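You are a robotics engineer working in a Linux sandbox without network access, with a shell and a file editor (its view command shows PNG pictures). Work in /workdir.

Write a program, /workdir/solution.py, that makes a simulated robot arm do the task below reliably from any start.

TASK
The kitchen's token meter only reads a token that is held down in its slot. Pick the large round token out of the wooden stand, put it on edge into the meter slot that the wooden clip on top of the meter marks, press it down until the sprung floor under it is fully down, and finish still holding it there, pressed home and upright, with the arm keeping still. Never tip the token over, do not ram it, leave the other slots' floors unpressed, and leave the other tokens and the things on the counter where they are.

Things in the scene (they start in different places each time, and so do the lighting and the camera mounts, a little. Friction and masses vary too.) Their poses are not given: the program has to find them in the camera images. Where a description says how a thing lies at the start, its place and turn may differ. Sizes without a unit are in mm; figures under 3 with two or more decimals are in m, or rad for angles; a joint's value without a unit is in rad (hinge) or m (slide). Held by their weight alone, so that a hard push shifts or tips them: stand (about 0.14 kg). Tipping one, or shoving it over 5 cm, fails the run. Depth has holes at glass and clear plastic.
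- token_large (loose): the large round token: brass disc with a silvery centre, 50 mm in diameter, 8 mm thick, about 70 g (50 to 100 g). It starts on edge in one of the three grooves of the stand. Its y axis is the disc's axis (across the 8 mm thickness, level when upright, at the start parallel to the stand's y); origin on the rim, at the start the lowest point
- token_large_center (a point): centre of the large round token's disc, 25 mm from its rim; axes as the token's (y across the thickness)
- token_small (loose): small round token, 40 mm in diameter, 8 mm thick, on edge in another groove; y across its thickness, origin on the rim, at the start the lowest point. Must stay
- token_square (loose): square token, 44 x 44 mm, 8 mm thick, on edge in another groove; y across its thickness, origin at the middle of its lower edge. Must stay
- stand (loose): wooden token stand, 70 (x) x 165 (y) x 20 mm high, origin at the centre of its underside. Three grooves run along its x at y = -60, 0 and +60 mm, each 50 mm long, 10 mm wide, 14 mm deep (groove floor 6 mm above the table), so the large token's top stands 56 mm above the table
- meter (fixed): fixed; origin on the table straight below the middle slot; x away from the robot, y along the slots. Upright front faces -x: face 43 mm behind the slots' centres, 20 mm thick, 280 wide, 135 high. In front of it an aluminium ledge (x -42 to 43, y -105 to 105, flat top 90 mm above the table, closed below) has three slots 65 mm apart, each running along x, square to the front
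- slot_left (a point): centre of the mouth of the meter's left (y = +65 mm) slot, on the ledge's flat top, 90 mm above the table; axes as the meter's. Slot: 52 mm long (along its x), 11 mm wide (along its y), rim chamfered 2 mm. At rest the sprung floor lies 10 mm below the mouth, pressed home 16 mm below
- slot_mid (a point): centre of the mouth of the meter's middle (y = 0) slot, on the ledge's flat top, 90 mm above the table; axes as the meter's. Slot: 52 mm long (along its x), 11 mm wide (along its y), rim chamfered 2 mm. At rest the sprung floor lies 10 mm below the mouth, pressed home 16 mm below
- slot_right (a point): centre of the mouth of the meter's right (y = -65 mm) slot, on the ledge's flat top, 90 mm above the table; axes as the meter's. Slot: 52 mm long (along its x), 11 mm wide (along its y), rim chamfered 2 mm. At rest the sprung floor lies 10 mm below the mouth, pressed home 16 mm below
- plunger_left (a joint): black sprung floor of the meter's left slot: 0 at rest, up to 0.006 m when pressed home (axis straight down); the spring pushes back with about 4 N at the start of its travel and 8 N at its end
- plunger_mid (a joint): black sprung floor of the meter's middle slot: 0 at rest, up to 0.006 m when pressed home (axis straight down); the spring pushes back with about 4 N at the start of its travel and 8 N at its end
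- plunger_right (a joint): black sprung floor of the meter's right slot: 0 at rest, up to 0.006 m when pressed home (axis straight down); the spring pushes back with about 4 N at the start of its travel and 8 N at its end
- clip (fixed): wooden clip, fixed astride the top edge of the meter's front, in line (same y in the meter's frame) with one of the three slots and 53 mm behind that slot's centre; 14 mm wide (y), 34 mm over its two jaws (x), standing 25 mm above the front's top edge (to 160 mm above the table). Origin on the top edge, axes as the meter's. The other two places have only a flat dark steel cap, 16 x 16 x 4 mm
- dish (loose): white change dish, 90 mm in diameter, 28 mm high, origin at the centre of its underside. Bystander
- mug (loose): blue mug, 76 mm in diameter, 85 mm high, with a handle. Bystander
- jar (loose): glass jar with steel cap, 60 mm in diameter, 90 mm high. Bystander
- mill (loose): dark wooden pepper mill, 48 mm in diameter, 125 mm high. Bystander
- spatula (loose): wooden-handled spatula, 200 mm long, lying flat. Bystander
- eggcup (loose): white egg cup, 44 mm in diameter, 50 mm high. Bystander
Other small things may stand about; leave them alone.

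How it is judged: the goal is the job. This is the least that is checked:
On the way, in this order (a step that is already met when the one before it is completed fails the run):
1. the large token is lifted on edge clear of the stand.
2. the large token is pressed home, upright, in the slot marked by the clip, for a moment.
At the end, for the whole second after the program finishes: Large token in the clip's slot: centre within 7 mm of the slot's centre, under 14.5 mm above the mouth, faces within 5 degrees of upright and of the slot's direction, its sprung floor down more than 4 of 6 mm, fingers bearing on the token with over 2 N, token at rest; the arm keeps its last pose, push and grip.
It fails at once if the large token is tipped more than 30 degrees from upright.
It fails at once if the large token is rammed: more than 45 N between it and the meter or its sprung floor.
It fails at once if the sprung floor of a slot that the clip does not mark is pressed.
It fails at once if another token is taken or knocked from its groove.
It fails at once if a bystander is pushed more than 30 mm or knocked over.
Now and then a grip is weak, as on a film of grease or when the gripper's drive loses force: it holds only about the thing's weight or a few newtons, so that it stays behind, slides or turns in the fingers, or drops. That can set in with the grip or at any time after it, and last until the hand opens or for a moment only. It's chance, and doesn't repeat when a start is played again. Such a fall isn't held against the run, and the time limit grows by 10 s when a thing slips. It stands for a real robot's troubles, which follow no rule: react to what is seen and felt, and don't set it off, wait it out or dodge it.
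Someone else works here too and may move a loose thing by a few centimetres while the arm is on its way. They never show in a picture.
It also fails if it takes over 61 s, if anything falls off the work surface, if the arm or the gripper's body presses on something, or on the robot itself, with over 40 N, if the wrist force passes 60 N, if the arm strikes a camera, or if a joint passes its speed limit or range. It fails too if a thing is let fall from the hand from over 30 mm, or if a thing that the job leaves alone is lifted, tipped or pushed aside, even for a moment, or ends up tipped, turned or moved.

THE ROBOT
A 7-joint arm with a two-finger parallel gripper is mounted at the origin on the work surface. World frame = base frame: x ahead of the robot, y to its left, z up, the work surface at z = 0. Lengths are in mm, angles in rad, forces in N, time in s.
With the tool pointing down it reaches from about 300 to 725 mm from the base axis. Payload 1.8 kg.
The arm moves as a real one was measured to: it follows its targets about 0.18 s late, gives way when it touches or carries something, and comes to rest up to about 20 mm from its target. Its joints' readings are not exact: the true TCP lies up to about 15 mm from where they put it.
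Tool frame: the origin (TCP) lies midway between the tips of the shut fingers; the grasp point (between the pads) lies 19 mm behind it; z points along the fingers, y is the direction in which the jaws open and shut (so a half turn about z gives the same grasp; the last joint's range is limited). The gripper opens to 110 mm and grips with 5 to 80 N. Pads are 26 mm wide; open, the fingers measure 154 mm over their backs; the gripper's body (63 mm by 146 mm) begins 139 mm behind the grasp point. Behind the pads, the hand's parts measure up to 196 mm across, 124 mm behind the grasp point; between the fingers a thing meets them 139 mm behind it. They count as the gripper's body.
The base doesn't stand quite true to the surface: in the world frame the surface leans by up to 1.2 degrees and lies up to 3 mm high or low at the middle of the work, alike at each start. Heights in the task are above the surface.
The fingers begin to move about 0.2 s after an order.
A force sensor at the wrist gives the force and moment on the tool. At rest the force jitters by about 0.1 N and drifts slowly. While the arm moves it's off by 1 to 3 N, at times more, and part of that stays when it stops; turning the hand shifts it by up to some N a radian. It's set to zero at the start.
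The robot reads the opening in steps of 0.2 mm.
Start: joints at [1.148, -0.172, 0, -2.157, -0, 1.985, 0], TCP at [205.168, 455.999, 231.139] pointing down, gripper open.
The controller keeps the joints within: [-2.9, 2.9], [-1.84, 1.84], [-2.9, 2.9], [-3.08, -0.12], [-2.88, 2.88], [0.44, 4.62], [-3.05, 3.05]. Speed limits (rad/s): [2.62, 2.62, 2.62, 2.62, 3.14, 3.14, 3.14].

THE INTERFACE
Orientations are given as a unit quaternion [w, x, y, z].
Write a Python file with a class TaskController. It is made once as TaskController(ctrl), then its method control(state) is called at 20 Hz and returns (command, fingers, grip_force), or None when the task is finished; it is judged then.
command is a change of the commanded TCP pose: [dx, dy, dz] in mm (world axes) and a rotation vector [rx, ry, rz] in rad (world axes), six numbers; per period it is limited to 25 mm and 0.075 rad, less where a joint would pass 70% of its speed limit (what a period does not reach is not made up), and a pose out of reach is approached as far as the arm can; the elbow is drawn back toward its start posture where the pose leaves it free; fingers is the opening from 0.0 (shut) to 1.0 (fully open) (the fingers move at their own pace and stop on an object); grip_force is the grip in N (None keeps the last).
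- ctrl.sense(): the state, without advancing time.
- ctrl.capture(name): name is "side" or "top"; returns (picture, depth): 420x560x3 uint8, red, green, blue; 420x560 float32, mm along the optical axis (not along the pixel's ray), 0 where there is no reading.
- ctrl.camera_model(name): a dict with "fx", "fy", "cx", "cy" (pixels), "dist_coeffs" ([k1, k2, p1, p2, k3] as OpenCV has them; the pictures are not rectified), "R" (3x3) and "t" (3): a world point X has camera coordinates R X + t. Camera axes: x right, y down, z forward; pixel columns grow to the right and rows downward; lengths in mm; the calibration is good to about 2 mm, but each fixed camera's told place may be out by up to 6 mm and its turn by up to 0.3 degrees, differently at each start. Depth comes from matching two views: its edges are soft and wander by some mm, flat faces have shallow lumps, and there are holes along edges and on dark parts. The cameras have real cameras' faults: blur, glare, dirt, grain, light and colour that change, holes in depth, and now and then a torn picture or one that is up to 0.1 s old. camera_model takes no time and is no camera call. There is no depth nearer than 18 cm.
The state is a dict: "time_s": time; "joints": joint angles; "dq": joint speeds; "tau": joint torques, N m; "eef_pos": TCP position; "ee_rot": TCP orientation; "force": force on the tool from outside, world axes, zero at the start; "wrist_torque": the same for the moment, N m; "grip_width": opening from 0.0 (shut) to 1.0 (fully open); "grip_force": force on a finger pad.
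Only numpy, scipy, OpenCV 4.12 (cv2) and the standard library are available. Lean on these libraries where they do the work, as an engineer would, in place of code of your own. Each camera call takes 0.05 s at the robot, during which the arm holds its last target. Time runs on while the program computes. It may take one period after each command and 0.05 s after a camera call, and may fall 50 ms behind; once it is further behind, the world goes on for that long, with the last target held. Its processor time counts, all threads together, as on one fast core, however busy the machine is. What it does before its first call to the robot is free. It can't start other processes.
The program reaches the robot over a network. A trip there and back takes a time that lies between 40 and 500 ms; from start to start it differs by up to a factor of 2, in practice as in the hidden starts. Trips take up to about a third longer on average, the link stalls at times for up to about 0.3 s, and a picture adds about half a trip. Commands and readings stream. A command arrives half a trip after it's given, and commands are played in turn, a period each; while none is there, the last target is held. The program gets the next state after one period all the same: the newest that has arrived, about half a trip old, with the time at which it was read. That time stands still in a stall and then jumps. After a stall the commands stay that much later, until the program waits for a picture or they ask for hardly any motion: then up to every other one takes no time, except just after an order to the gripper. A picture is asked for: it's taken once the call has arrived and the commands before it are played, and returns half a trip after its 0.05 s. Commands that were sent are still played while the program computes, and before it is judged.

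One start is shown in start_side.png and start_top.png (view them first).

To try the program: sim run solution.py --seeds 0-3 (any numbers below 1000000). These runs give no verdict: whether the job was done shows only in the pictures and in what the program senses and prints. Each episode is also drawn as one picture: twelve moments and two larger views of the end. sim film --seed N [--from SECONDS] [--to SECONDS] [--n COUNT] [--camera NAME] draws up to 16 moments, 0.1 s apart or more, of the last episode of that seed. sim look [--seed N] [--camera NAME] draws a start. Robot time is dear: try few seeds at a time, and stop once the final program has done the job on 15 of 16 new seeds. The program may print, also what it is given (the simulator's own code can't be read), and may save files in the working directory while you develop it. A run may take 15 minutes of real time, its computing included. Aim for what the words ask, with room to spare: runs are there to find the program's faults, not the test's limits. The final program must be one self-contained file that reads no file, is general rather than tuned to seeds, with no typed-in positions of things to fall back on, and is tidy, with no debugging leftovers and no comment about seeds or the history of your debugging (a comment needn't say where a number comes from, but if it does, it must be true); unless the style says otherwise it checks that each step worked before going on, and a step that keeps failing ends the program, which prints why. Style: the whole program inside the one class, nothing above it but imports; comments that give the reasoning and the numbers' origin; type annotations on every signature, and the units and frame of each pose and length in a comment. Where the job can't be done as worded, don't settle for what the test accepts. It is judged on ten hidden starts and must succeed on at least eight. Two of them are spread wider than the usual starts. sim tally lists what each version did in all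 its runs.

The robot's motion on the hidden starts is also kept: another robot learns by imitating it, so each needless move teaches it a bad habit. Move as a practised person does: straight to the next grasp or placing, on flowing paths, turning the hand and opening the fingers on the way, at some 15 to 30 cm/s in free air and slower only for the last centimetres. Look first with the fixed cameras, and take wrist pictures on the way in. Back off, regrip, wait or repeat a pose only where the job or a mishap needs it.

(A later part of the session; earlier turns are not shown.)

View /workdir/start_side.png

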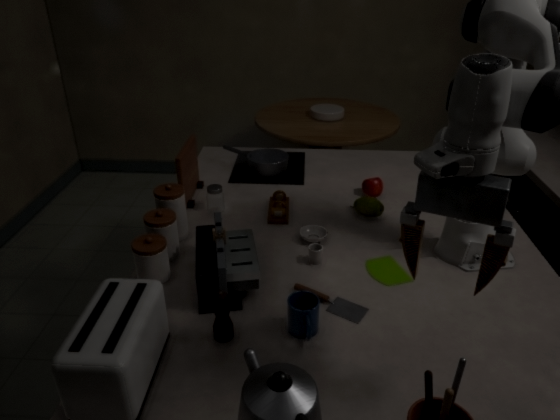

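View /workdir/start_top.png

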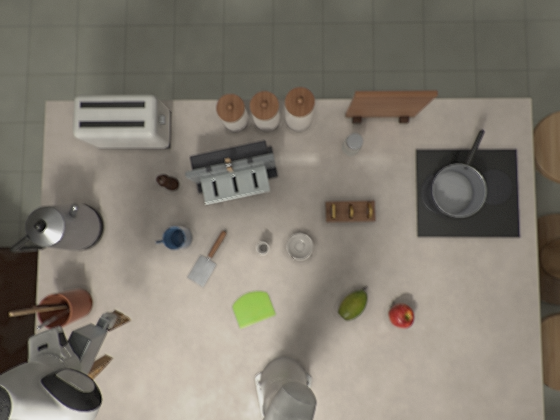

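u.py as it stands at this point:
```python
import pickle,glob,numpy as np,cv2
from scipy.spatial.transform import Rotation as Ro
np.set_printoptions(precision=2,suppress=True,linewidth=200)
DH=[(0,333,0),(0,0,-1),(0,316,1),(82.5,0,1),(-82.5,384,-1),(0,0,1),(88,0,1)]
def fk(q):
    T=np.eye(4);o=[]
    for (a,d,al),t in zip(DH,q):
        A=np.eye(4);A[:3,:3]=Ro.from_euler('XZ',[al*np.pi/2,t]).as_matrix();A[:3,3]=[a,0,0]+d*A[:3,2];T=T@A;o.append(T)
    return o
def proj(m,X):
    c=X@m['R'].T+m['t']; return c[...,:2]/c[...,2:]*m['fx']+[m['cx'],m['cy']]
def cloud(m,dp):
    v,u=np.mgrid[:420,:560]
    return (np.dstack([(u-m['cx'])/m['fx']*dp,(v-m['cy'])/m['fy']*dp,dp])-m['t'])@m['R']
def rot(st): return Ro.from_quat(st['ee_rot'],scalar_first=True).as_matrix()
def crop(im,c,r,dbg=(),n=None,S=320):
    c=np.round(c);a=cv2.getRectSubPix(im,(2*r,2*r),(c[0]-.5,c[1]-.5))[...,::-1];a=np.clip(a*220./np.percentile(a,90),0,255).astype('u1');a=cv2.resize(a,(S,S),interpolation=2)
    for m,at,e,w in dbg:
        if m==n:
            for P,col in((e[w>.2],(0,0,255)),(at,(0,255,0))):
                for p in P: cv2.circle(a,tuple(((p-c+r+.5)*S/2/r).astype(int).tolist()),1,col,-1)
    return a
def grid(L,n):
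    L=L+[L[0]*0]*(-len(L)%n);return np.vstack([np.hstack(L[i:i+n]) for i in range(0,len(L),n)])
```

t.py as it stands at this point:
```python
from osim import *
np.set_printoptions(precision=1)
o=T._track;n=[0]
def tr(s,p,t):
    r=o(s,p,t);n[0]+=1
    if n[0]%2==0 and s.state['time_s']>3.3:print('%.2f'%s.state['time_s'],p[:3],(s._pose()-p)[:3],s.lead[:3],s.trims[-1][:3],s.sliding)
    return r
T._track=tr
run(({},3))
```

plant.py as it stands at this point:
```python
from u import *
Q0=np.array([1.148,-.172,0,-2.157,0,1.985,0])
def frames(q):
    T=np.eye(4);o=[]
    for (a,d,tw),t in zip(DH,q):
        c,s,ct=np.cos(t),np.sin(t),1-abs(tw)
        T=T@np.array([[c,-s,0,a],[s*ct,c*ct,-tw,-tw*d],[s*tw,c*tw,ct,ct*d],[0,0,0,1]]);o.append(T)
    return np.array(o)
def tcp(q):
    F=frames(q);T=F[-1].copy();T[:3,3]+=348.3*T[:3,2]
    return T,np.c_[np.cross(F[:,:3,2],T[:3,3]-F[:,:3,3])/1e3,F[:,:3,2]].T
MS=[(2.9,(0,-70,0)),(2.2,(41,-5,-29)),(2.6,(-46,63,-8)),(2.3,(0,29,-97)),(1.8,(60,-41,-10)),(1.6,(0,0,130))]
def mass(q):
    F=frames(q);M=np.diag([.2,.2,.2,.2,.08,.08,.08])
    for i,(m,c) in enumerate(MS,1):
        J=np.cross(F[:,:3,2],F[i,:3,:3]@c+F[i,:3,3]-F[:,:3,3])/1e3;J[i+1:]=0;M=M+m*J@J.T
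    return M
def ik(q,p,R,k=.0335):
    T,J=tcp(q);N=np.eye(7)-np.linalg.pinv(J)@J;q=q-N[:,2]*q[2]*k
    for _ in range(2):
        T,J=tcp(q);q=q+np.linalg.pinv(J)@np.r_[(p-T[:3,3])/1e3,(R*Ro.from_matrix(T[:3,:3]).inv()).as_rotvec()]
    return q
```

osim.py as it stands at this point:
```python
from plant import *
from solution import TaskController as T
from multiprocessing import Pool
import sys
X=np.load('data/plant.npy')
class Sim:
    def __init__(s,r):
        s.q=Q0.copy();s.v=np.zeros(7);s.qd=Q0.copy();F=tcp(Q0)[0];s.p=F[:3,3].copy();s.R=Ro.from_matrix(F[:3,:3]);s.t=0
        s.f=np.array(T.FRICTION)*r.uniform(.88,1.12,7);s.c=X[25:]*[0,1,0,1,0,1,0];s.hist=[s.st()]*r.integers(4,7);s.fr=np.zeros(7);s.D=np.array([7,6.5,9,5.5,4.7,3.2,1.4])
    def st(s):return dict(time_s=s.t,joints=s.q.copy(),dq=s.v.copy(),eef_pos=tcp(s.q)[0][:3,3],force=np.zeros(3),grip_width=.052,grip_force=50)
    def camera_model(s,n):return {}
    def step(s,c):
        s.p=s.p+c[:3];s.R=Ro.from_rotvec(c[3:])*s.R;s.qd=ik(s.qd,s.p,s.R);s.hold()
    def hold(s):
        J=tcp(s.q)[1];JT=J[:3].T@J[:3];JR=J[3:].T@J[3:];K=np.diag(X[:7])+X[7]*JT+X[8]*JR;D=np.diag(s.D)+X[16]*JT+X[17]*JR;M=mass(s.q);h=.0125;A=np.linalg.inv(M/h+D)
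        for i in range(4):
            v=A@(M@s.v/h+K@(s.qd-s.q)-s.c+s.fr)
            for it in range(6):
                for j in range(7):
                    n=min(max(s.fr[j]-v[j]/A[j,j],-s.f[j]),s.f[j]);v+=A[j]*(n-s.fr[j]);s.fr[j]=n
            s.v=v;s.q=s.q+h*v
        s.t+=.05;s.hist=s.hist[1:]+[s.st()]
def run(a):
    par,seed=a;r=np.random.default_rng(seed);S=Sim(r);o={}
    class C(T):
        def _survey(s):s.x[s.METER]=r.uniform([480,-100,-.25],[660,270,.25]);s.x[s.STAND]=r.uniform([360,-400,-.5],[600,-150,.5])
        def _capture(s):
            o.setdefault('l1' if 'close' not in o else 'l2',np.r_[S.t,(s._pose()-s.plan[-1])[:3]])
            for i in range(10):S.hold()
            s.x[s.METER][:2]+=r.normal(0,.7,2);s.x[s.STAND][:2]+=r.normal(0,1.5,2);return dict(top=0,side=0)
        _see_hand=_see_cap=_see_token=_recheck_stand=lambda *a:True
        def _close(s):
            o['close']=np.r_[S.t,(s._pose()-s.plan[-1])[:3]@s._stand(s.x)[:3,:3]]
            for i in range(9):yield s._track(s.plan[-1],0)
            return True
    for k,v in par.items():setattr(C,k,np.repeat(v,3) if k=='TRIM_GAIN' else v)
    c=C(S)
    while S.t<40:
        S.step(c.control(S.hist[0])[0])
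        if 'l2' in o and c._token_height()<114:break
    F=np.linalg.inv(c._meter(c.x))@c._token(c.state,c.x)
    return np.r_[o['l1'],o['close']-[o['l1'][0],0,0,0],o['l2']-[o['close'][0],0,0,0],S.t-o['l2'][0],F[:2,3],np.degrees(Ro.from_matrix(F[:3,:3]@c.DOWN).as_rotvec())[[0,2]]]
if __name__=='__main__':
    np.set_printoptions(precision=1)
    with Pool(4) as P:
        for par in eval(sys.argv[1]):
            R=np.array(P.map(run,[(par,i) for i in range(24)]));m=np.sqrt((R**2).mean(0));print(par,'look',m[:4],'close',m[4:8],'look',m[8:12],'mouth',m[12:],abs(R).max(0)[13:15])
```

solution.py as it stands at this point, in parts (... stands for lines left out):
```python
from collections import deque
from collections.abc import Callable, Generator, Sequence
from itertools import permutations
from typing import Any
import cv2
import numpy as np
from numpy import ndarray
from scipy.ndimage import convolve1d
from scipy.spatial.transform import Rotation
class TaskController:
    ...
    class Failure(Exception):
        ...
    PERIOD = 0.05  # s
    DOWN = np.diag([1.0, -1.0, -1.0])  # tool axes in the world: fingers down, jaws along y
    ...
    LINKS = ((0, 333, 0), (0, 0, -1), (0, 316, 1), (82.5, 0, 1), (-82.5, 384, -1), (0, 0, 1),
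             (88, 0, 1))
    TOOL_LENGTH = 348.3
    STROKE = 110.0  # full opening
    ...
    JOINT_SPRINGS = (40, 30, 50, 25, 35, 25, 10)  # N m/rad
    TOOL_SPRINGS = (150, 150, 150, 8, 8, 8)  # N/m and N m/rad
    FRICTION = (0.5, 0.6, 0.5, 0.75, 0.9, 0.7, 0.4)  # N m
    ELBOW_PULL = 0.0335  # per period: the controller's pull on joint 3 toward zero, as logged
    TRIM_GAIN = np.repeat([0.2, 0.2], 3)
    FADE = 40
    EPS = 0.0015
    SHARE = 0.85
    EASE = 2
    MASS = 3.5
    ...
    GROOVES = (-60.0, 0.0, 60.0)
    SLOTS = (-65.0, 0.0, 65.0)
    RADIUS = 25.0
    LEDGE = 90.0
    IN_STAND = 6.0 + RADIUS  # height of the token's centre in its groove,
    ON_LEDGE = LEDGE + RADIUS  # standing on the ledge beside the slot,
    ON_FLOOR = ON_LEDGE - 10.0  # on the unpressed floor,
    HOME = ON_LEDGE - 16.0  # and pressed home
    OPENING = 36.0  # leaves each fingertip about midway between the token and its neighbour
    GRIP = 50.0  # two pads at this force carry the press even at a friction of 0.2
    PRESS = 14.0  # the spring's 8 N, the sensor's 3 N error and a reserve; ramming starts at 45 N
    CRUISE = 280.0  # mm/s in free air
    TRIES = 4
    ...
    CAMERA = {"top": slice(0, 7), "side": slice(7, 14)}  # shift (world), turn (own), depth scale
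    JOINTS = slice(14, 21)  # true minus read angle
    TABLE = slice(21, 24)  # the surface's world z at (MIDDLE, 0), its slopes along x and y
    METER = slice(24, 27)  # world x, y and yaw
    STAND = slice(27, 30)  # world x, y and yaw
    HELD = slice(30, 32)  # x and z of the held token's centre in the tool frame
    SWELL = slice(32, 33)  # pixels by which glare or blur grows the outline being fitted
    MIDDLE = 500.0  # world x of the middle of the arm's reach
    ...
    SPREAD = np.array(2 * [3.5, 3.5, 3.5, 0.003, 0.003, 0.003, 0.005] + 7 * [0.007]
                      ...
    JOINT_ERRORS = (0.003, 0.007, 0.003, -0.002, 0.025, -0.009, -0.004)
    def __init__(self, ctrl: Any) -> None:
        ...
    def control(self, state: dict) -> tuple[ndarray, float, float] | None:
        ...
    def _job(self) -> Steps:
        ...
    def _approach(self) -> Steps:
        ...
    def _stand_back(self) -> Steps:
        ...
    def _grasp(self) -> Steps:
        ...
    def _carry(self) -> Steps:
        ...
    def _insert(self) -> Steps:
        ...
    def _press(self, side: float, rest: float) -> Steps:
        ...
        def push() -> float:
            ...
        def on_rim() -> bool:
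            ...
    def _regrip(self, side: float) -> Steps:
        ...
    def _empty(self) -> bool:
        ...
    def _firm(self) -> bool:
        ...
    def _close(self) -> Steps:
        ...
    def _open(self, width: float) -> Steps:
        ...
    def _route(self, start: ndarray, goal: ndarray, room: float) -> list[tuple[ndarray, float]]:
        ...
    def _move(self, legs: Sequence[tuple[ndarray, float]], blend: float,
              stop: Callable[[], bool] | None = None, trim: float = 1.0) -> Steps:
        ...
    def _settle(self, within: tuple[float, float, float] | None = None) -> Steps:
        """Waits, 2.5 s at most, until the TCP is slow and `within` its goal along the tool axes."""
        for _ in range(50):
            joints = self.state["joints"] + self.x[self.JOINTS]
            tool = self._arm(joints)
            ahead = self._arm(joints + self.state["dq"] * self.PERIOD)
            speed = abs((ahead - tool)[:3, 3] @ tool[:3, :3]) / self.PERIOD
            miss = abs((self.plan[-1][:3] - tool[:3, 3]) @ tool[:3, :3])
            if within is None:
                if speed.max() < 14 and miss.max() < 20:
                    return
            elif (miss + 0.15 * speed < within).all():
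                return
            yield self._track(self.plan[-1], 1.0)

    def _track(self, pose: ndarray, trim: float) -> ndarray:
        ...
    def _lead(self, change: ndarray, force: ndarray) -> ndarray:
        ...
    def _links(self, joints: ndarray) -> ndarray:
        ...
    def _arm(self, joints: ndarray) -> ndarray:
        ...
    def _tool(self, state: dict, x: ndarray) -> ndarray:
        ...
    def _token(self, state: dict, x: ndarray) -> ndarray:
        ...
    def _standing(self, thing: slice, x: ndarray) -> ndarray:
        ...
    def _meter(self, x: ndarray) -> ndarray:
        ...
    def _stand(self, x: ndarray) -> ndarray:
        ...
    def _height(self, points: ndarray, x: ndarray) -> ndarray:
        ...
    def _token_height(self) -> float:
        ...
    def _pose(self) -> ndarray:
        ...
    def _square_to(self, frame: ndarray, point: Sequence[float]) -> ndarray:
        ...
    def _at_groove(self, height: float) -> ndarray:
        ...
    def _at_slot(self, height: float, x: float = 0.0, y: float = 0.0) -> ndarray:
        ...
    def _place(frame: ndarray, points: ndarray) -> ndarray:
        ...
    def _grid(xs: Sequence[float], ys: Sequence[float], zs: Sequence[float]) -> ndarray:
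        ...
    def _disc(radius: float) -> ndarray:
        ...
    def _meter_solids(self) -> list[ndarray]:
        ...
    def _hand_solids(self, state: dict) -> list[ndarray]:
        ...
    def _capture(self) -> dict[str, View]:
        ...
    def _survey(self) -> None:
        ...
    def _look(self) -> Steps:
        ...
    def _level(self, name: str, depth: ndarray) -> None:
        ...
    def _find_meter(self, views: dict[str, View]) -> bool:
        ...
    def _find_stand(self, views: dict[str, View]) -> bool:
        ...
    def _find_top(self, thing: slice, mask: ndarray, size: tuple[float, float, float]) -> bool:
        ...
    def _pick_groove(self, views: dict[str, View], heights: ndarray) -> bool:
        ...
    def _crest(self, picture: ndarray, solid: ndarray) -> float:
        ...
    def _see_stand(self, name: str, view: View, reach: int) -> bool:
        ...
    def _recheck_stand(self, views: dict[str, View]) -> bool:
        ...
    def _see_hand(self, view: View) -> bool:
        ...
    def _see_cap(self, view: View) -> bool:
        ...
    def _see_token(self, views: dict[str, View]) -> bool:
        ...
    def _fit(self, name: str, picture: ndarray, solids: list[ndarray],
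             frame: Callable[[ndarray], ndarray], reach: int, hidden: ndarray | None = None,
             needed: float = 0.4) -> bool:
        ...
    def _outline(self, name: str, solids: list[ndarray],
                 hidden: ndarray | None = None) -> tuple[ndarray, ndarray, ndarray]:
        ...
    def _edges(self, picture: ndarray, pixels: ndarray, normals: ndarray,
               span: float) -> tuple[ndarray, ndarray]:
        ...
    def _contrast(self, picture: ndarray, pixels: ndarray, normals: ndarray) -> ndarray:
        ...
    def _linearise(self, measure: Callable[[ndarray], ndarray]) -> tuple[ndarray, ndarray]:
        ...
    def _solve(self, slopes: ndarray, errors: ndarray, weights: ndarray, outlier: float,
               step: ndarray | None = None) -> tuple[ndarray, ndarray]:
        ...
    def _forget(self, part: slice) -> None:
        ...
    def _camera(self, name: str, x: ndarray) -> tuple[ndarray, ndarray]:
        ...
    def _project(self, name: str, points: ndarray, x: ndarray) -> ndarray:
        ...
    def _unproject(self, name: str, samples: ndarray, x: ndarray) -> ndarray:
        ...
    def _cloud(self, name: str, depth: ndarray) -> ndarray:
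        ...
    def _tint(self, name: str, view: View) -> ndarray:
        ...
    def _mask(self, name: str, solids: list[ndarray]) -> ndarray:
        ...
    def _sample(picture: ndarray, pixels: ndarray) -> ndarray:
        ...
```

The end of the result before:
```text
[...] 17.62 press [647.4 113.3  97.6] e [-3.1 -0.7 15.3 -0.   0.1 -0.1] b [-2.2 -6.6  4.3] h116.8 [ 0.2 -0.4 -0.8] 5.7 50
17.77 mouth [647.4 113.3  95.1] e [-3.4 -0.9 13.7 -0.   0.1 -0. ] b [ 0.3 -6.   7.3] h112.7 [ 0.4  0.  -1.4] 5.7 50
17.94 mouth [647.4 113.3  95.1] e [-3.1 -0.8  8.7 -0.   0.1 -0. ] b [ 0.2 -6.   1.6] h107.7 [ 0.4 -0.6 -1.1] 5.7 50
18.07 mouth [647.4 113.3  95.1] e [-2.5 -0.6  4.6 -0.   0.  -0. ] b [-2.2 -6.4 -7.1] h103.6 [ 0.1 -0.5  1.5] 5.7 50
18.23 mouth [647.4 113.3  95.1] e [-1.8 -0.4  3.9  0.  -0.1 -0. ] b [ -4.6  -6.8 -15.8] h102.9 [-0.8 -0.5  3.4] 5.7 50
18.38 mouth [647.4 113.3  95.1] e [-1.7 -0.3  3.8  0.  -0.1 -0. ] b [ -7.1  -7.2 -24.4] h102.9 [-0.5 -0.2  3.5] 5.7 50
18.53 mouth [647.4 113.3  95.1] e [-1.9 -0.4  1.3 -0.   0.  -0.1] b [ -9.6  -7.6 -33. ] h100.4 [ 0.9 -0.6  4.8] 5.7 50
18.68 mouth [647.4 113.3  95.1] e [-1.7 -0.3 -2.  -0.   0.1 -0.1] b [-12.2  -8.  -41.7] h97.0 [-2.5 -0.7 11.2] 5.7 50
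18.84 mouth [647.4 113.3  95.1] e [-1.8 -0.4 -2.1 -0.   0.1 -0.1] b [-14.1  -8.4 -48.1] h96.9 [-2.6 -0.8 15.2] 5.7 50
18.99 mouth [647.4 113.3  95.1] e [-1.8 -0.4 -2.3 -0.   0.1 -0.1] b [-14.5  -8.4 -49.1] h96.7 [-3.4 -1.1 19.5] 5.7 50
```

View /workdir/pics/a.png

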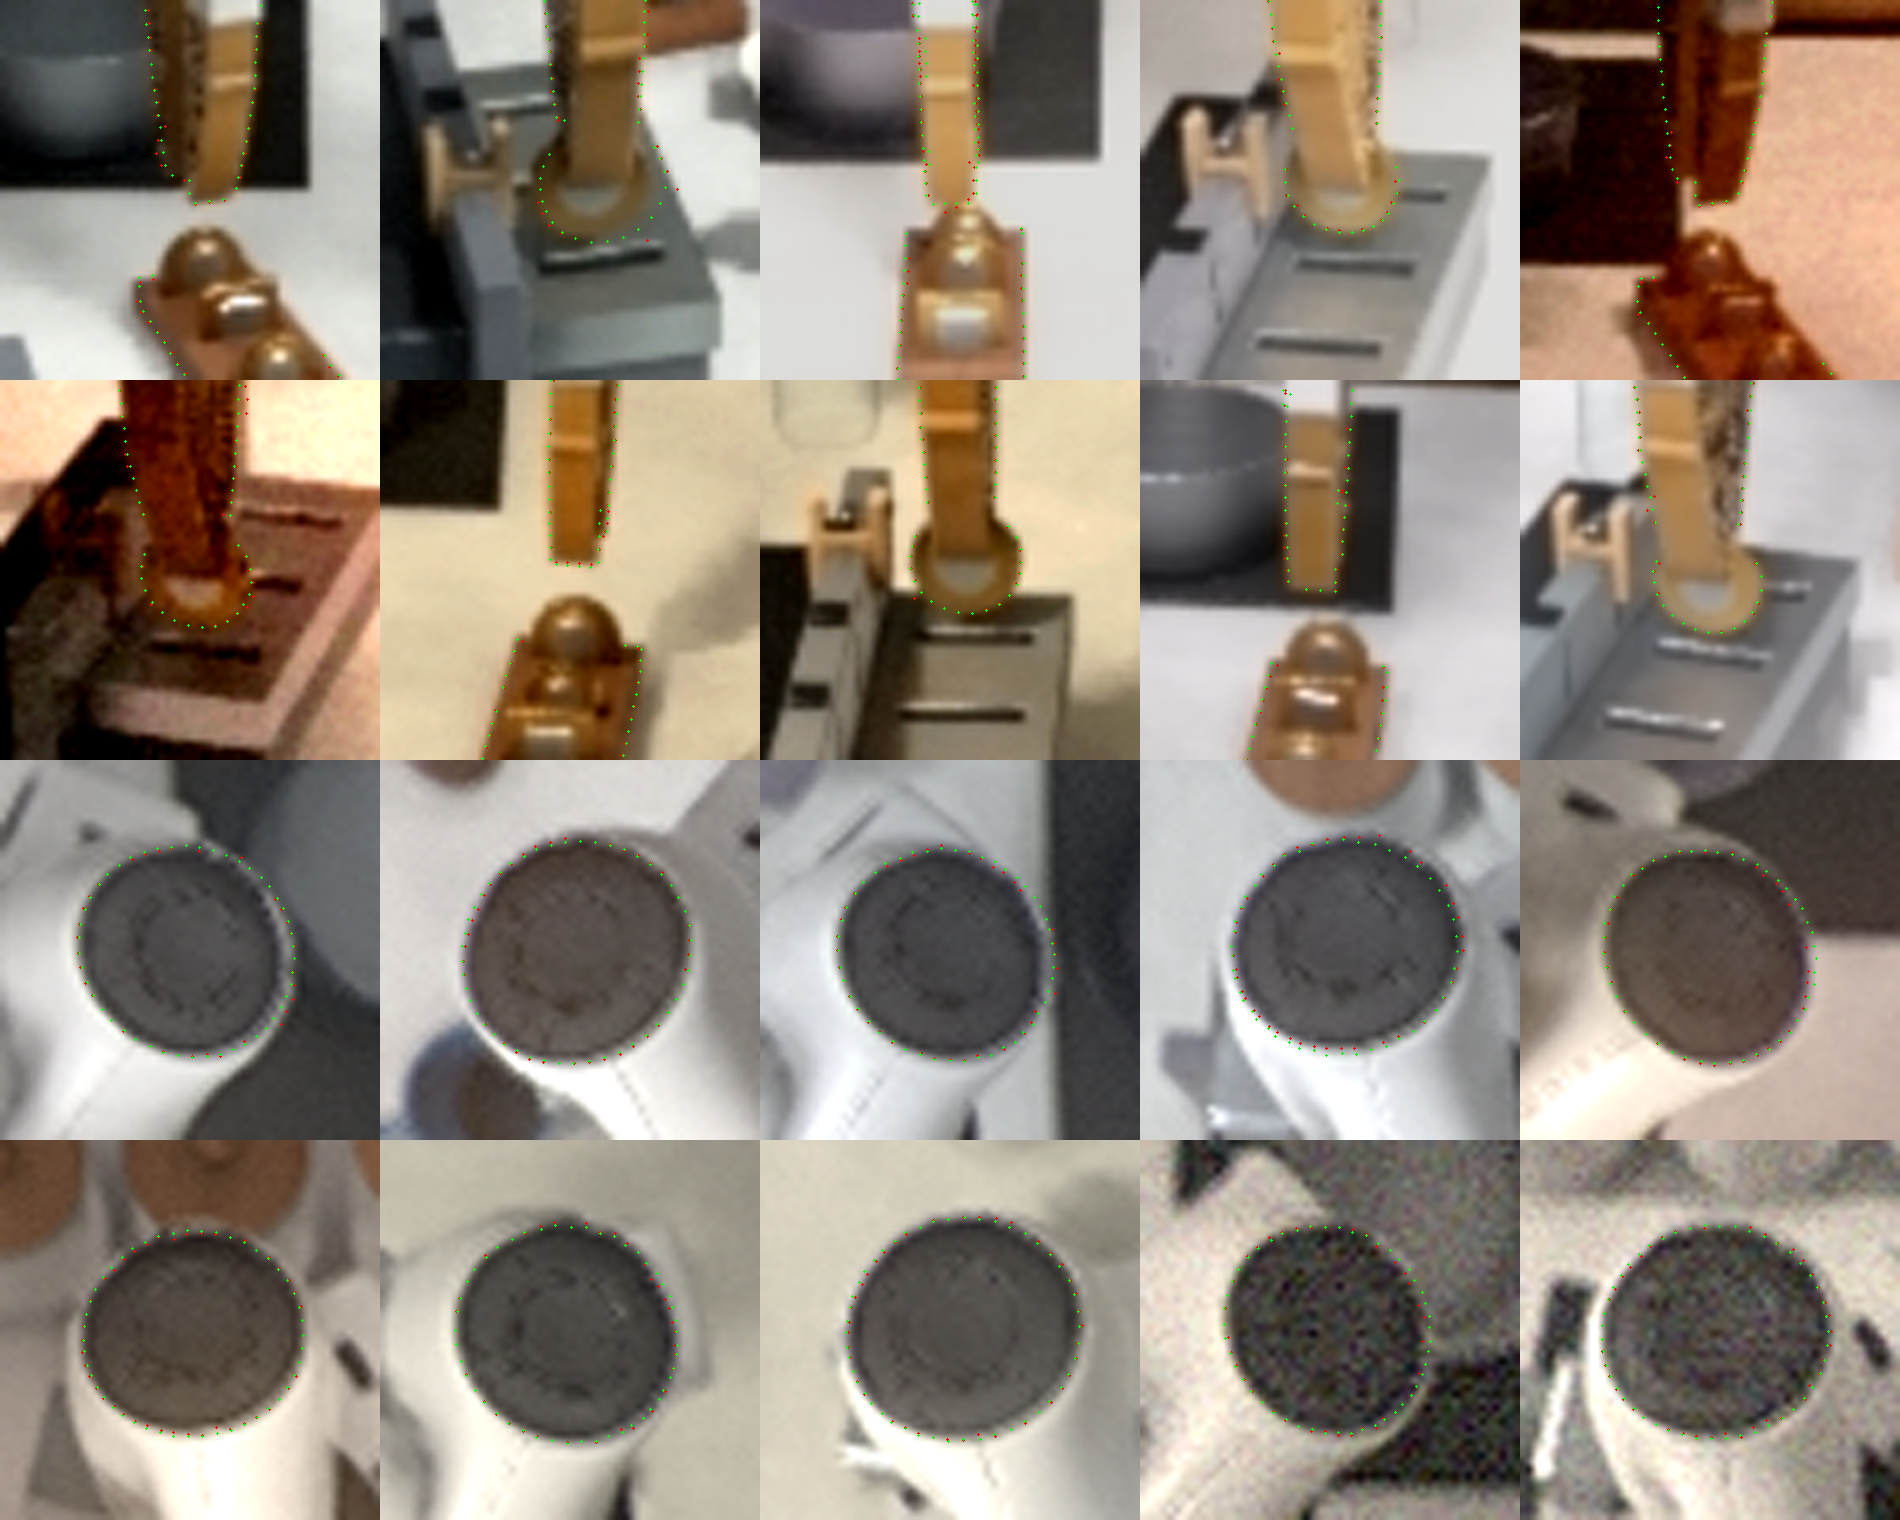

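```bash
cd /workdir; sed -i 's/np.array(\[7,6.5,9,5.5/np.array([4,6.5,5,5.5/; s/r.integers(4,7)/r.integers(5,9)/; s/np.repeat(v,3) if/np.resize(np.repeat(v,6\/\/len(v)),6) if/' osim.py
OMP_NUM_THREADS=1 python3 osim.py "[{},dict(TRIM_GAIN=(.1,.1)),dict(TRIM_GAIN=(.06,.06)),dict(TRIM_GAIN=(.06,.06),FADE=80),dict(TRIM_GAIN=(.1,.1),FADE=80),dict(TRIM_GAIN=(.1,.1),FADE=160),dict(TRIM_GAIN=(.15,.06,.15,.1,.15,.1),FADE=80),dict(TRIM_GAIN=(.1,.1),FADE=80,SHARE=1),dict(TRIM_GAIN=(.06,.06),FADE=80,SHARE=1),dict(TRIM_GAIN=(.06,.06),FADE=80,SHARE=1,MASS=4.5),dict(TRIM_GAIN=(.06,.06),FADE=160,SHARE=1,MASS=4.5),dict(TRIM_GAIN=(.03,.03),FADE=160,SHARE=1)]"
cat > t.py <<'E'
from u import *
from solution import TaskController as T
class C:
    def __init__(s,d): s.d=d
    def camera_model(s,n):return s.d['models'][n]
for f in sorted(glob.glob('data/r_*')):
    d=pickle.load(open(f,'rb'));o=[]
    for k in(0,.6,.8,1):
        c=T(C(d));c.x=d['x'].copy();c.x[c.HELD]=0;c.cov*=1e-4;a,b,st=d['shots'][2]['side'];a=a.astype('f4')
        c._see_token({'side':(cv2.GaussianBlur(a-k*a.mean(2,keepdims=True),(0,0),.6) if k<1 else c._tint('side',(a,b,st)),b,st)});o.append(np.r_[c.quality,c.x[c.HELD]])
    print(f,*o)
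E
python3 t.py
```

```text
{} look [5.3 5.6 1.7 3.5] close [2.2 0.6 0.6 0.7] look [3.8 1.9 2.6 2.4] mouth [1.9 0.5 0.6 0.1 0.2] [1.4 2. ]
{'TRIM_GAIN': (0.1, 0.1)} look [5.3 6.9 2.1 3.4] close [2.1 0.6 0.7 0.8] look [3.7 1.3 2.3 2.4] mouth [2.1 0.6 0.7 0.1 0.2] [2.  2.1]
{'TRIM_GAIN': (0.06, 0.06)} look [5.3 7.6 2.3 3.3] close [2.1 1.8 0.8 0.7] look [3.7 1.1 1.9 2.7] mouth [2.1 0.7 0.8 0.2 0.2] [1.3 1.6]
{'TRIM_GAIN': (0.06, 0.06), 'FADE': 80} look [5.3 3.7 1.1 3.7] close [2.  0.4 0.4 0.6] look [3.7 1.4 2.8 2.8] mouth [2.3 0.6 0.9 0.1 0.2] [1.3 2.2]
{'TRIM_GAIN': (0.1, 0.1), 'FADE': 80} look [5.4 3.2 0.9 3.8] close [2.  0.6 0.5 0.8] look [3.8 1.7 3.3 2.7] mouth [2.4 0.5 0.9 0.1 0.2] [1.1 2.4]
{'TRIM_GAIN': (0.1, 0.1), 'FADE': 160} look [5.4 3.  1.1 5.3] close [2.  0.6 0.4 0.7] look [3.7 2.4 4.2 4.1] mouth [2.5 0.4 0.8 0.1 0.2] [0.9 2.7]
{'TRIM_GAIN': (0.15, 0.06, 0.15, 0.1, 0.15, 0.1), 'FADE': 80} look [5.4 3.1 1.5 3.5] close [2.  0.7 0.6 0.9] look [3.7 2.1 2.9 2.7] mouth [2.2 0.5 1.1 0.1 0.2] [1.4 2.6]
{'TRIM_GAIN': (0.1, 0.1), 'FADE': 80, 'SHARE': 1} look [5.4 3.  0.8 3.8] close [2.1 0.8 0.4 0.9] look [3.7 1.5 2.9 2.9] mouth [2.3 0.4 1.1 0.1 0.1] [1.  3.1]
{'TRIM_GAIN': (0.06, 0.06), 'FADE': 80, 'SHARE': 1} look [5.3 3.7 0.9 3.8] close [2.  0.5 0.5 0.9] look [3.7 1.2 2.4 2.9] mouth [2.2 0.6 1.2 0.1 0.2] [1.6 2.9]
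{'TRIM_GAIN': (0.06, 0.06), 'FADE': 80, 'SHARE': 1, 'MASS': 4.5} look [5.3 3.7 1.4 3.8] close [2.  0.5 0.6 0.5] look [3.7 1.  2.5 2.6] mouth [2.  0.5 0.9 0.1 0.1] [1.2 2.4]
{'TRIM_GAIN': (0.06, 0.06), 'FADE': 160, 'SHARE': 1, 'MASS': 4.5} look [5.4 2.2 0.9 5. ] close [2.  0.6 0.6 0.9] look [3.7 1.5 3.3 3.4] mouth [2.4 0.7 0.9 0.1 0.2] [1.9 2.5]
{'TRIM_GAIN': (0.03, 0.03), 'FADE': 160, 'SHARE': 1} look [5.3 2.5 0.9 4.3] close [2.  0.5 0.6 1.7] look [3.7 1.4 2.6 3.4] mouth [2.6 0.9 1.4 0.1 0.2] [2.2 3.2]
data/r_120187.pkl [ 0.94 -0.92 -0.46] [ 0.94 -0.86  0.27] [ 0.94 -0.66  0.76] [ 0.89 -0.09  2.37]
data/r_121731.pkl [ 0.88  0.51 -3.89] [ 1.    0.44 -3.27] [ 1.    0.24 -2.66] [ 0.88  0.65 -0.56]
data/r_121876.pkl [0.21 0.   0.  ] [0.32 0.   0.  ] [0.84 1.68 0.07] [0.95 2.25 1.26]
data/r_122005.pkl [ 0.5  -0.59  0.35] [ 0.72 -0.74  1.07] [ 0.72 -0.67  1.1 ] [ 0.94 -0.76  2.7 ]
data/r_122578.pkl [ 0.94 -2.12 -0.39] [ 0.94 -2.24  0.2 ] [ 0.94 -2.22  1.06] [ 1.   -2.88  2.53]
data/r_124207.pkl [ 0.74 -0.49  0.45] [ 0.74 -0.46  0.64] [ 0.84 -0.4   1.06] [ 0.68 -0.12  2.46]
```

```bash
cd /workdir; mkdir -p data/probe; cp data/r_* data/probe/; cat > rep.py <<'E'
from u import *
from solution import TaskController as T
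np.set_printoptions(precision=1)
class C:
    def __init__(s,d): s.d=d
    def camera_model(s,n):return s.d['models'][n]
D=[pickle.load(open(f,'rb')) for f in sorted(glob.glob('data/probe/r_*'))]
for lag,pn in((0,0),(.1,0),(.2,0),(.1,.001),(.1,.003)):
  E=[];Q=[]
  for d in D:
    V=[{n:(a.astype('f4'),b,dict(st,joints=st['joints']-lag*st['dq'])) for n,(a,b,st) in s.items()} for s in d['shots']]
    c=T(C(d));c._capture=lambda:V[0];c._survey()
    pr=[l for l in d['log'] if l['phase']=='probe'];W=[pr[len(pr)*35//100]['st'],pr[-1]['st']];W[0]=min((l['st'] for l in pr),key=lambda s:s['force'][1]);H=[l for l in d['log'] if l['phase']=='home'][0]['st']
    pos=lambda s:(np.linalg.inv(c._meter(c.x))@c._token(s,c.x))[:3,3]
    err=lambda:np.mean([pos(s)[1] for s in W])-c.slot
    e=[err()]
    for k in(1,2):
        c.opening=36*(k==1);c.cov[c.JOINTS,c.JOINTS]+=np.eye(7)*pn**2
        c._see_hand(V[k]['side']);e.append(err());c._see_cap(V[k]['top']);e.append(err())
    c._see_token(V[2]);E.append(e+[pos(H)[2]]);Q.append(c.x[c.JOINTS]*1e3)
  print(lag,pn,np.mean(Q,0));print(np.array(E).T)
E
OMP_NUM_THREADS=1 python3 rep.py
```

```text
0 0 [ 1.3  7.1  4.6 -4.6 24.  -5.6 -3.8]
[[ -4.5  -1.7  -3.2  -0.7  -4.8   2.4]
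 [ -1.7  -1.5  -2.5  -0.6  -1.2   1.1]
 [  1.9   1.7  -0.4   1.4   1.    1.8]
 [  1.5   1.6  -0.3   1.    0.9   1.9]
 [ -0.9  -0.9  -1.4   0.   -0.5   0.6]
 [ 97.4 103.   96.5  97.7  97.8  98.3]]
0.1 0 [ 1.7  6.3  3.9 -3.5 24.3 -6.6 -4.1]
[[ -4.4  -1.7  -3.2  -0.8  -4.8   2.4]
 [ -1.5  -1.3  -2.4  -0.9  -1.    1.1]
 [  0.2   0.   -1.1  -0.1  -0.9   0.1]
 [ -0.1  -0.1  -1.1  -0.6  -1.1   0.2]
 [ -0.9  -1.3  -1.1  -1.4  -0.8   0.2]
 [ 97.7 102.9  96.7  97.3  97.8  98.2]]
0.2 0 [ 2.2  5.2  3.  -2.4 24.6 -7.7 -4.2]
[[ -4.4  -1.8  -3.2  -0.9  -4.8   2.4]
 [ -1.1  -1.   -2.3  -1.1  -0.8   1.1]
 [ -1.3  -1.9  -2.   -1.5  -2.5  -1.6]
 [ -1.6  -2.1  -2.   -2.   -2.8  -1.6]
 [ -0.9  -1.7  -0.9  -2.7  -0.8  -0.1]
 [ 97.7 102.8  96.9  96.6  97.9  98.3]]
0.1 0.001 [ 1.7  6.8  3.6 -3.5 24.4 -6.7 -4. ]
[[ -4.4  -1.7  -3.2  -0.8  -4.8   2.4]
 [ -1.4  -1.3  -2.5  -1.   -1.    1.1]
 [  0.2   0.   -1.2  -0.2  -0.8   0.1]
 [  0.    0.1  -1.2  -0.5  -1.    0.1]
 [ -1.   -1.6  -1.1  -1.4  -0.7   0.2]
 [ 97.4 102.6  96.5  97.2  97.8  98.2]]
0.1 0.003 [ 1.8  7.6  3.1 -3.4 24.7 -6.7 -4. ]
[[ -4.4  -1.7  -3.2  -0.8  -4.8   2.4]
 [ -1.2  -0.7  -2.8  -1.3  -0.4   0.9]
 [  0.2   0.2  -1.4  -0.2  -0.5  -0.1]
 [  0.4   0.4  -1.6  -0.5  -0.9  -0. ]
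 [ -1.2  -2.1  -1.   -1.4  -0.5  -0.1]
 [ 97.1 102.5  95.7  97.   97.9  98.2]]
```

```bash
cd /workdir; cat > oe.py <<'E'
from plant import *
from scipy.optimize import least_squares
from scipy.ndimage import median_filter
Rn=[];h=.0125
for f in sorted(glob.glob('data/probe/r_*')):
    L=pickle.load(open(f,'rb'))['log'];n=[i for i,l in enumerate(L) if l['phase']=='mouth'][0]+4;L=L[:n]
    T=tcp(Q0)[0];p=T[:3,3].copy();R=Ro.from_matrix(T[:3,:3]);q=Q0;QD=[]
    for l in L:p=p+l['cmd'][0][:3];R=Ro.from_rotvec(l['cmd'][0][3:])*R;q=ik(q,p,R);QD.append(q)
    t=np.array([l['st']['time_s'] for l in L]);k=np.arange(n)*.05;tc=median_filter(t-k,9,mode='nearest')+k;Q=np.array([l['st']['joints'] for l in L])
    g=np.arange(t[0],t[-1],h);Qg=np.stack([np.interp(g,t,c) for c in Q.T],1);J=np.array([tcp(q)[1] for q in Qg]);M=np.array([mass(q) for q in Qg])
    Rn.append((g,Qg,J,M,np.stack([tc,tc+.049],1).ravel(),np.stack([[Q0]+QD[:-1],QD],1).reshape(-1,7)))
x0=np.r_[40,30,50,25,35,25,10,150,8, 5,6.5,7,5.5,4.7,3.2,1.4,17,1.7, .5,.6,.5,.75,.9,.7,.4, 0,-.8,0,.7,0,-.1,0, 1,[.17]*6]
sd=np.r_[x0[:7]*.1,100,5,x0[9:18]*.5,[.3]*7,[.3]*7,.2,[.05]*6]
def res(X):
    out=[];I=np.eye(7)
    for r,(g,Qg,J,M,tc,QD) in enumerate(Rn):
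        qd=np.stack([np.interp(g[:,None]-X[:,33+r],tc,c) for c in QD.T],-1);q=np.tile(Qg[0],(len(X),1));v=q*0;fr=q*0;F=X[:,18:25]
        for i in range(len(g)):
            if i%4==0:
                JT=J[i,:3].T@J[i,:3];JR=J[i,3:].T@J[i,3:];K=X[:,:7,None]*I+X[:,7,None,None]*JT+X[:,8,None,None]*JR;D=X[:,9:16,None]*I+X[:,16,None,None]*JT+X[:,17,None,None]*JR;m=M[i]*X[:,32,None,None];A=np.linalg.inv(m/h+D)
                sp=np.linalg.norm(J[i,:3]@(Qg[min(i+8,len(g)-1)]-Qg[max(i-8,0)]))*5000
                out.append((q-Qg[i])@J[i].T*np.repeat([1000,300],3)/(1+sp/20))
            v=(A@(m@v[...,None]/h+K@(qd[i]-q)[...,None]+(fr-X[:,25:32])[...,None]))[...,0]
            for it in range(3):
                for j in range(7):
                    n=np.minimum(np.maximum(fr[:,j]-v[:,j]/A[:,j,j],-F[:,j]),F[:,j]);v+=A[:,j]*(n-fr[:,j])[:,None];fr[:,j]=n
            q=q+h*v
    return np.hstack(out+[(X-x0)/sd*2])
def jac(x):
    R=res(np.vstack([x,x+np.diag(sd*.02)]));return ((R[1:]-R[0])/(sd[:,None]*.02)).T
print(np.sqrt((res(x0[None])**2).mean()))
s=least_squares(lambda x:res(x[None])[0],x0,jac,x_scale=sd,loss='soft_l1',max_nfev=30);x=s.x
print(np.sqrt((s.fun**2).mean()),x[:9],x[9:18],x[18:25],x[25:32],x[32:]);np.save('data/plant2.npy',x)
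E
time OMP_NUM_THREADS=1 python3 oe.py
```

```text
0.8724968339896677
0.6330435616159656 [ 75.71  20.93 116.62  17.69  33.82  39.09   7.24 133.77   5.07] [ 6.33  3.77 12.96  4.81  4.65  3.12  0.74 13.01  1.03] [0.72 0.53 0.38 0.41 0.75 0.96 0.28] [-0.14 -0.63 -0.06  0.56  0.03 -0.33 -0.02] [0.46 0.24 0.35 0.23 0.2  0.3  0.21]

real	0m42.268s
user	0m42.045s
sys	0m0.124s
```

```bash
cd /workdir; python3 - <<'E'
s=open('osim.py').read()
s=s.replace("s.f=np.array(T.FRICTION)*","s.f=(np.array([.5,.6,.5,.75,.9,.7,.4]) if len(X)<33 else X[18:25])*").replace("3.2,1.4])","3.2,1.4]) if len(X)<33 else X[9:16]").replace("M=mass(s.q);","M=mass(s.q)*(1 if len(X)<33 else .75);").replace("    par,seed=a;","    global X\n    par,seed=a;X=np.load('data/plant%s.npy'%('2'*(seed%2)));")
s=s.replace("m=np.sqrt((R**2).mean(0));print(par,'look',m[:4],'close',m[4:8],'look',m[8:12],'mouth',m[12:],abs(R).max(0)[13:15])","print(par)\n            for R in(R[::2],R[1::2]):m=np.sqrt((R**2).mean(0));print('   look',m[:4],'close',m[4:8],'look',m[8:12],'mouth',m[12:15],R.mean(0)[13:15],abs(R).max(0)[13:15])").replace("range(24)","range(32)")
open('osim.py','w').write(s)
E
OMP_NUM_THREADS=1 python3 osim.py "[{}]+[dict(dict(SHARE=1,FRICTION=(.35,.6,.25,.52,.7,.58,.33),TRIM_GAIN=(.1,.1),FADE=60),**k) for k in [{},dict(MASS=2.5),dict(MASS=4.5),dict(TRIM_GAIN=(.06,.06)),dict(TRIM_GAIN=(.15,.15)),dict(FADE=40),dict(CRUISE=230),dict(EPS=.0007)]]"
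```

```text
multiprocessing.pool.RemoteTraceback: 
"""
Traceback (most recent call last):
  File "/workdir/osim.py", line 25, in run
    par,seed=a;X=np.load('data/plant%s.npy'%('2'*(seed%2)));r=np.random.default_rng(seed);S=Sim(r);o={}
                                                                                            ~~~^^^
  File "/workdir/osim.py", line 9, in __init__
    s.f=(np.array([.5,.6,.5,.75,.9,.7,.4]) if len(X)<33 else X[18:25])*r.uniform(.88,1.12,7);s.c=X[25:]*[0,1,0,1,0,1,0];s.hist=[s.st()]*r.integers(5,9);s.fr=np.zeros(7);s.D=np.array([4,6.5,5,5.5,4.7,3.2,1.4]) if len(X)<33 else X[9:16]
                                                                                                 ~~~~~~^~~~~~~~~~~~~~~~
ValueError: operands could not be broadcast together with shapes (14,) (7,) 
"""

The above exception was the direct cause of the following exception:

Traceback (most recent call last):
  File "/workdir/osim.py", line 48, in <module>
    R=np.array(P.map(run,[(par,i) for i in range(32)]));print(par)
               ~~~~~^^^^^^^^^^^^^^^^^^^^^^^^^^^^^^^^^^
ValueError: operands could not be broadcast together with shapes (14,) (7,)
```

```bash
cd /workdir; sed -i 's/X\[25:\]/X[25:32]/' osim.py; sed -i 's/miss + 0.15 \* speed/miss + 0.2 * speed/' solution.py
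OMP_NUM_THREADS=1 python3 osim.py "[{}]+[dict(dict(SHARE=1,FRICTION=(.35,.6,.25,.52,.7,.58,.33),TRIM_GAIN=(.1,.1),FADE=60),**k) for k in [{},dict(MASS=2.5),dict(MASS=4.5),dict(TRIM_GAIN=(.06,.06)),dict(TRIM_GAIN=(.15,.15)),dict(FADE=40),dict(CRUISE=230),dict(EPS=.0007),dict(FRICTION=(.1,.6,.0,.52,.7,.58,.33))]]"
```

```text
{}
   look [5.1 5.4 1.7 3.1] close [2.2 0.5 0.7 0.6] look [3.7 1.8 2.6 2.6] mouth [1.9 0.5 0.4] [-0.3 -0.2] [1. 1.]
   look [5.3 6.5 1.7 3.1] close [2.8 0.9 0.7 1.1] look [3.7 2.1 3.7 2.5] mouth [2.2 0.5 0.4] [-0.3 -0.3] [1.2 0.9]
{'SHARE': 1, 'FRICTION': (0.35, 0.6, 0.25, 0.52, 0.7, 0.58, 0.33), 'TRIM_GAIN': (0.1, 0.1), 'FADE': 60}
   look [5.1 3.7 1.3 3.9] close [2.  0.6 0.4 0.5] look [3.7 1.5 1.8 3.4] mouth [2.  0.7 0.6] [ 0.5 -0.3] [1.1 1.9]
   look [5.4 5.5 1.2 2.9] close [2.5 0.6 0.8 0.8] look [3.6 2.1 3.8 2.9] mouth [2.5 0.3 0.6] [-0.1 -0.4] [0.5 0.8]
{'SHARE': 1, 'FRICTION': (0.35, 0.6, 0.25, 0.52, 0.7, 0.58, 0.33), 'TRIM_GAIN': (0.1, 0.1), 'FADE': 60, 'MASS': 2.5}
   look [5.1 3.8 1.2 3.8] close [2.  0.4 0.5 0.6] look [3.7 1.7 2.4 3.8] mouth [2.1 0.5 0.6] [ 0.4 -0.4] [1.1 1.7]
   look [5.3 5.7 1.1 3.2] close [2.6 0.7 0.7 1. ] look [3.6 2.  3.8 3.3] mouth [2.6 0.3 0.5] [-0.2 -0.5] [0.6 0.9]
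{'SHARE': 1, 'FRICTION': (0.35, 0.6, 0.25, 0.52, 0.7, 0.58, 0.33), 'TRIM_GAIN': (0.1, 0.1), 'FADE': 60, 'MASS': 4.5}
   look [5.2 3.7 1.7 3.9] close [2.  0.8 0.3 1. ] look [3.6 1.6 1.7 3. ] mouth [1.8 0.8 0.5] [ 0.7 -0.3] [1.3 1.2]
   look [5.4 5.4 1.3 3.1] close [2.4 0.6 0.8 0.7] look [3.6 2.2 4.1 2.6] mouth [2.5 0.3 0.6] [-0.2 -0.3] [0.7 1.7]
{'SHARE': 1, 'FRICTION': (0.35, 0.6, 0.25, 0.52, 0.7, 0.58, 0.33), 'TRIM_GAIN': (0.06, 0.06), 'FADE': 60}
   look [5.1 4.9 1.5 3.7] close [2.  1.5 0.4 0.4] look [3.7 1.5 1.4 3.6] mouth [1.9 1.  0.5] [ 0.9 -0.4] [1.5 1.1]
   look [5.3 6.3 1.4 3.5] close [2.4 0.9 0.9 0.7] look [3.6 1.7 3.5 2.9] mouth [2.6 0.3 0.8] [-0.  -0.6] [0.5 1.9]
{'SHARE': 1, 'FRICTION': (0.35, 0.6, 0.25, 0.52, 0.7, 0.58, 0.33), 'TRIM_GAIN': (0.15, 0.15), 'FADE': 60}
   look [5.2 2.9 1.1 3.9] close [2.1 0.4 0.5 0.4] look [3.7 1.8 2.3 3.2] mouth [1.9 0.6 0.7] [ 0.4 -0.3] [1.1 1.6]
   look [5.4 5.1 1.1 2.8] close [2.6 0.8 0.7 0.9] look [3.7 2.6 4.  2.9] mouth [2.4 0.5 0.4] [-0.1 -0.4] [0.8 0.8]
{'SHARE': 1, 'FRICTION': (0.35, 0.6, 0.25, 0.52, 0.7, 0.58, 0.33), 'TRIM_GAIN': (0.1, 0.1), 'FADE': 40}
   look [5.1 6.2 1.8 3.5] close [2.  1.1 0.4 0.5] look [3.7 1.4 1.2 3.5] mouth [1.8 0.6 0.6] [ 0.5 -0.3] [1.1 1.6]
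   look [5.3 7.6 1.9 3.5] close [2.5 0.6 0.8 0.7] look [3.6 1.9 3.3 2.8] mouth [2.3 0.4 0.6] [-0.2 -0.4] [0.8 1.2]
{'SHARE': 1, 'FRICTION': (0.35, 0.6, 0.25, 0.52, 0.7, 0.58, 0.33), 'TRIM_GAIN': (0.1, 0.1), 'FADE': 60, 'CRUISE': 230}
   look [5.1 3.7 1.3 3.9] close [2.  0.6 0.4 0.5] look [4.  1.9 1.7 2.8] mouth [2.  0.9 0.4] [ 0.6 -0.3] [1.6 1.1]
   look [5.4 5.5 1.2 2.9] close [2.5 0.6 0.8 0.8] look [3.9 2.1 3.9 2.5] mouth [2.5 0.3 0.6] [-0.2 -0.4] [0.5 1.5]
{'SHARE': 1, 'FRICTION': (0.35, 0.6, 0.25, 0.52, 0.7, 0.58, 0.33), 'TRIM_GAIN': (0.1, 0.1), 'FADE': 60, 'EPS': 0.0007}
   look [5.2 3.6 1.2 3.7] close [2.  0.6 0.4 0.6] look [3.7 1.5 1.8 3.6] mouth [1.9 0.8 0.7] [ 0.6 -0.3] [1.4 2.2]
   look [5.4 5.4 1.3 2.6] close [2.5 0.7 0.8 0.8] look [3.6 2.2 3.9 2.9] mouth [2.4 0.5 0.6] [ 0.  -0.4] [1.2 1.1]
{'SHARE': 1, 'FRICTION': (0.1, 0.6, 0.0, 0.52, 0.7, 0.58, 0.33), 'TRIM_GAIN': (0.1, 0.1), 'FADE': 60}
   look [5.1 3.9 1.3 3.8] close [2.  0.5 0.4 0.6] look [3.7 1.4 1.8 3.5] mouth [2.  0.7 0.4] [ 0.5 -0.3] [1.2 1. ]
   look [5.3 5.5 1.4 3.1] close [2.5 0.6 0.9 0.7] look [3.6 2.1 4.3 3. ] mouth [2.4 0.3 0.7] [-0.2 -0.4] [0.8 1.3]
```

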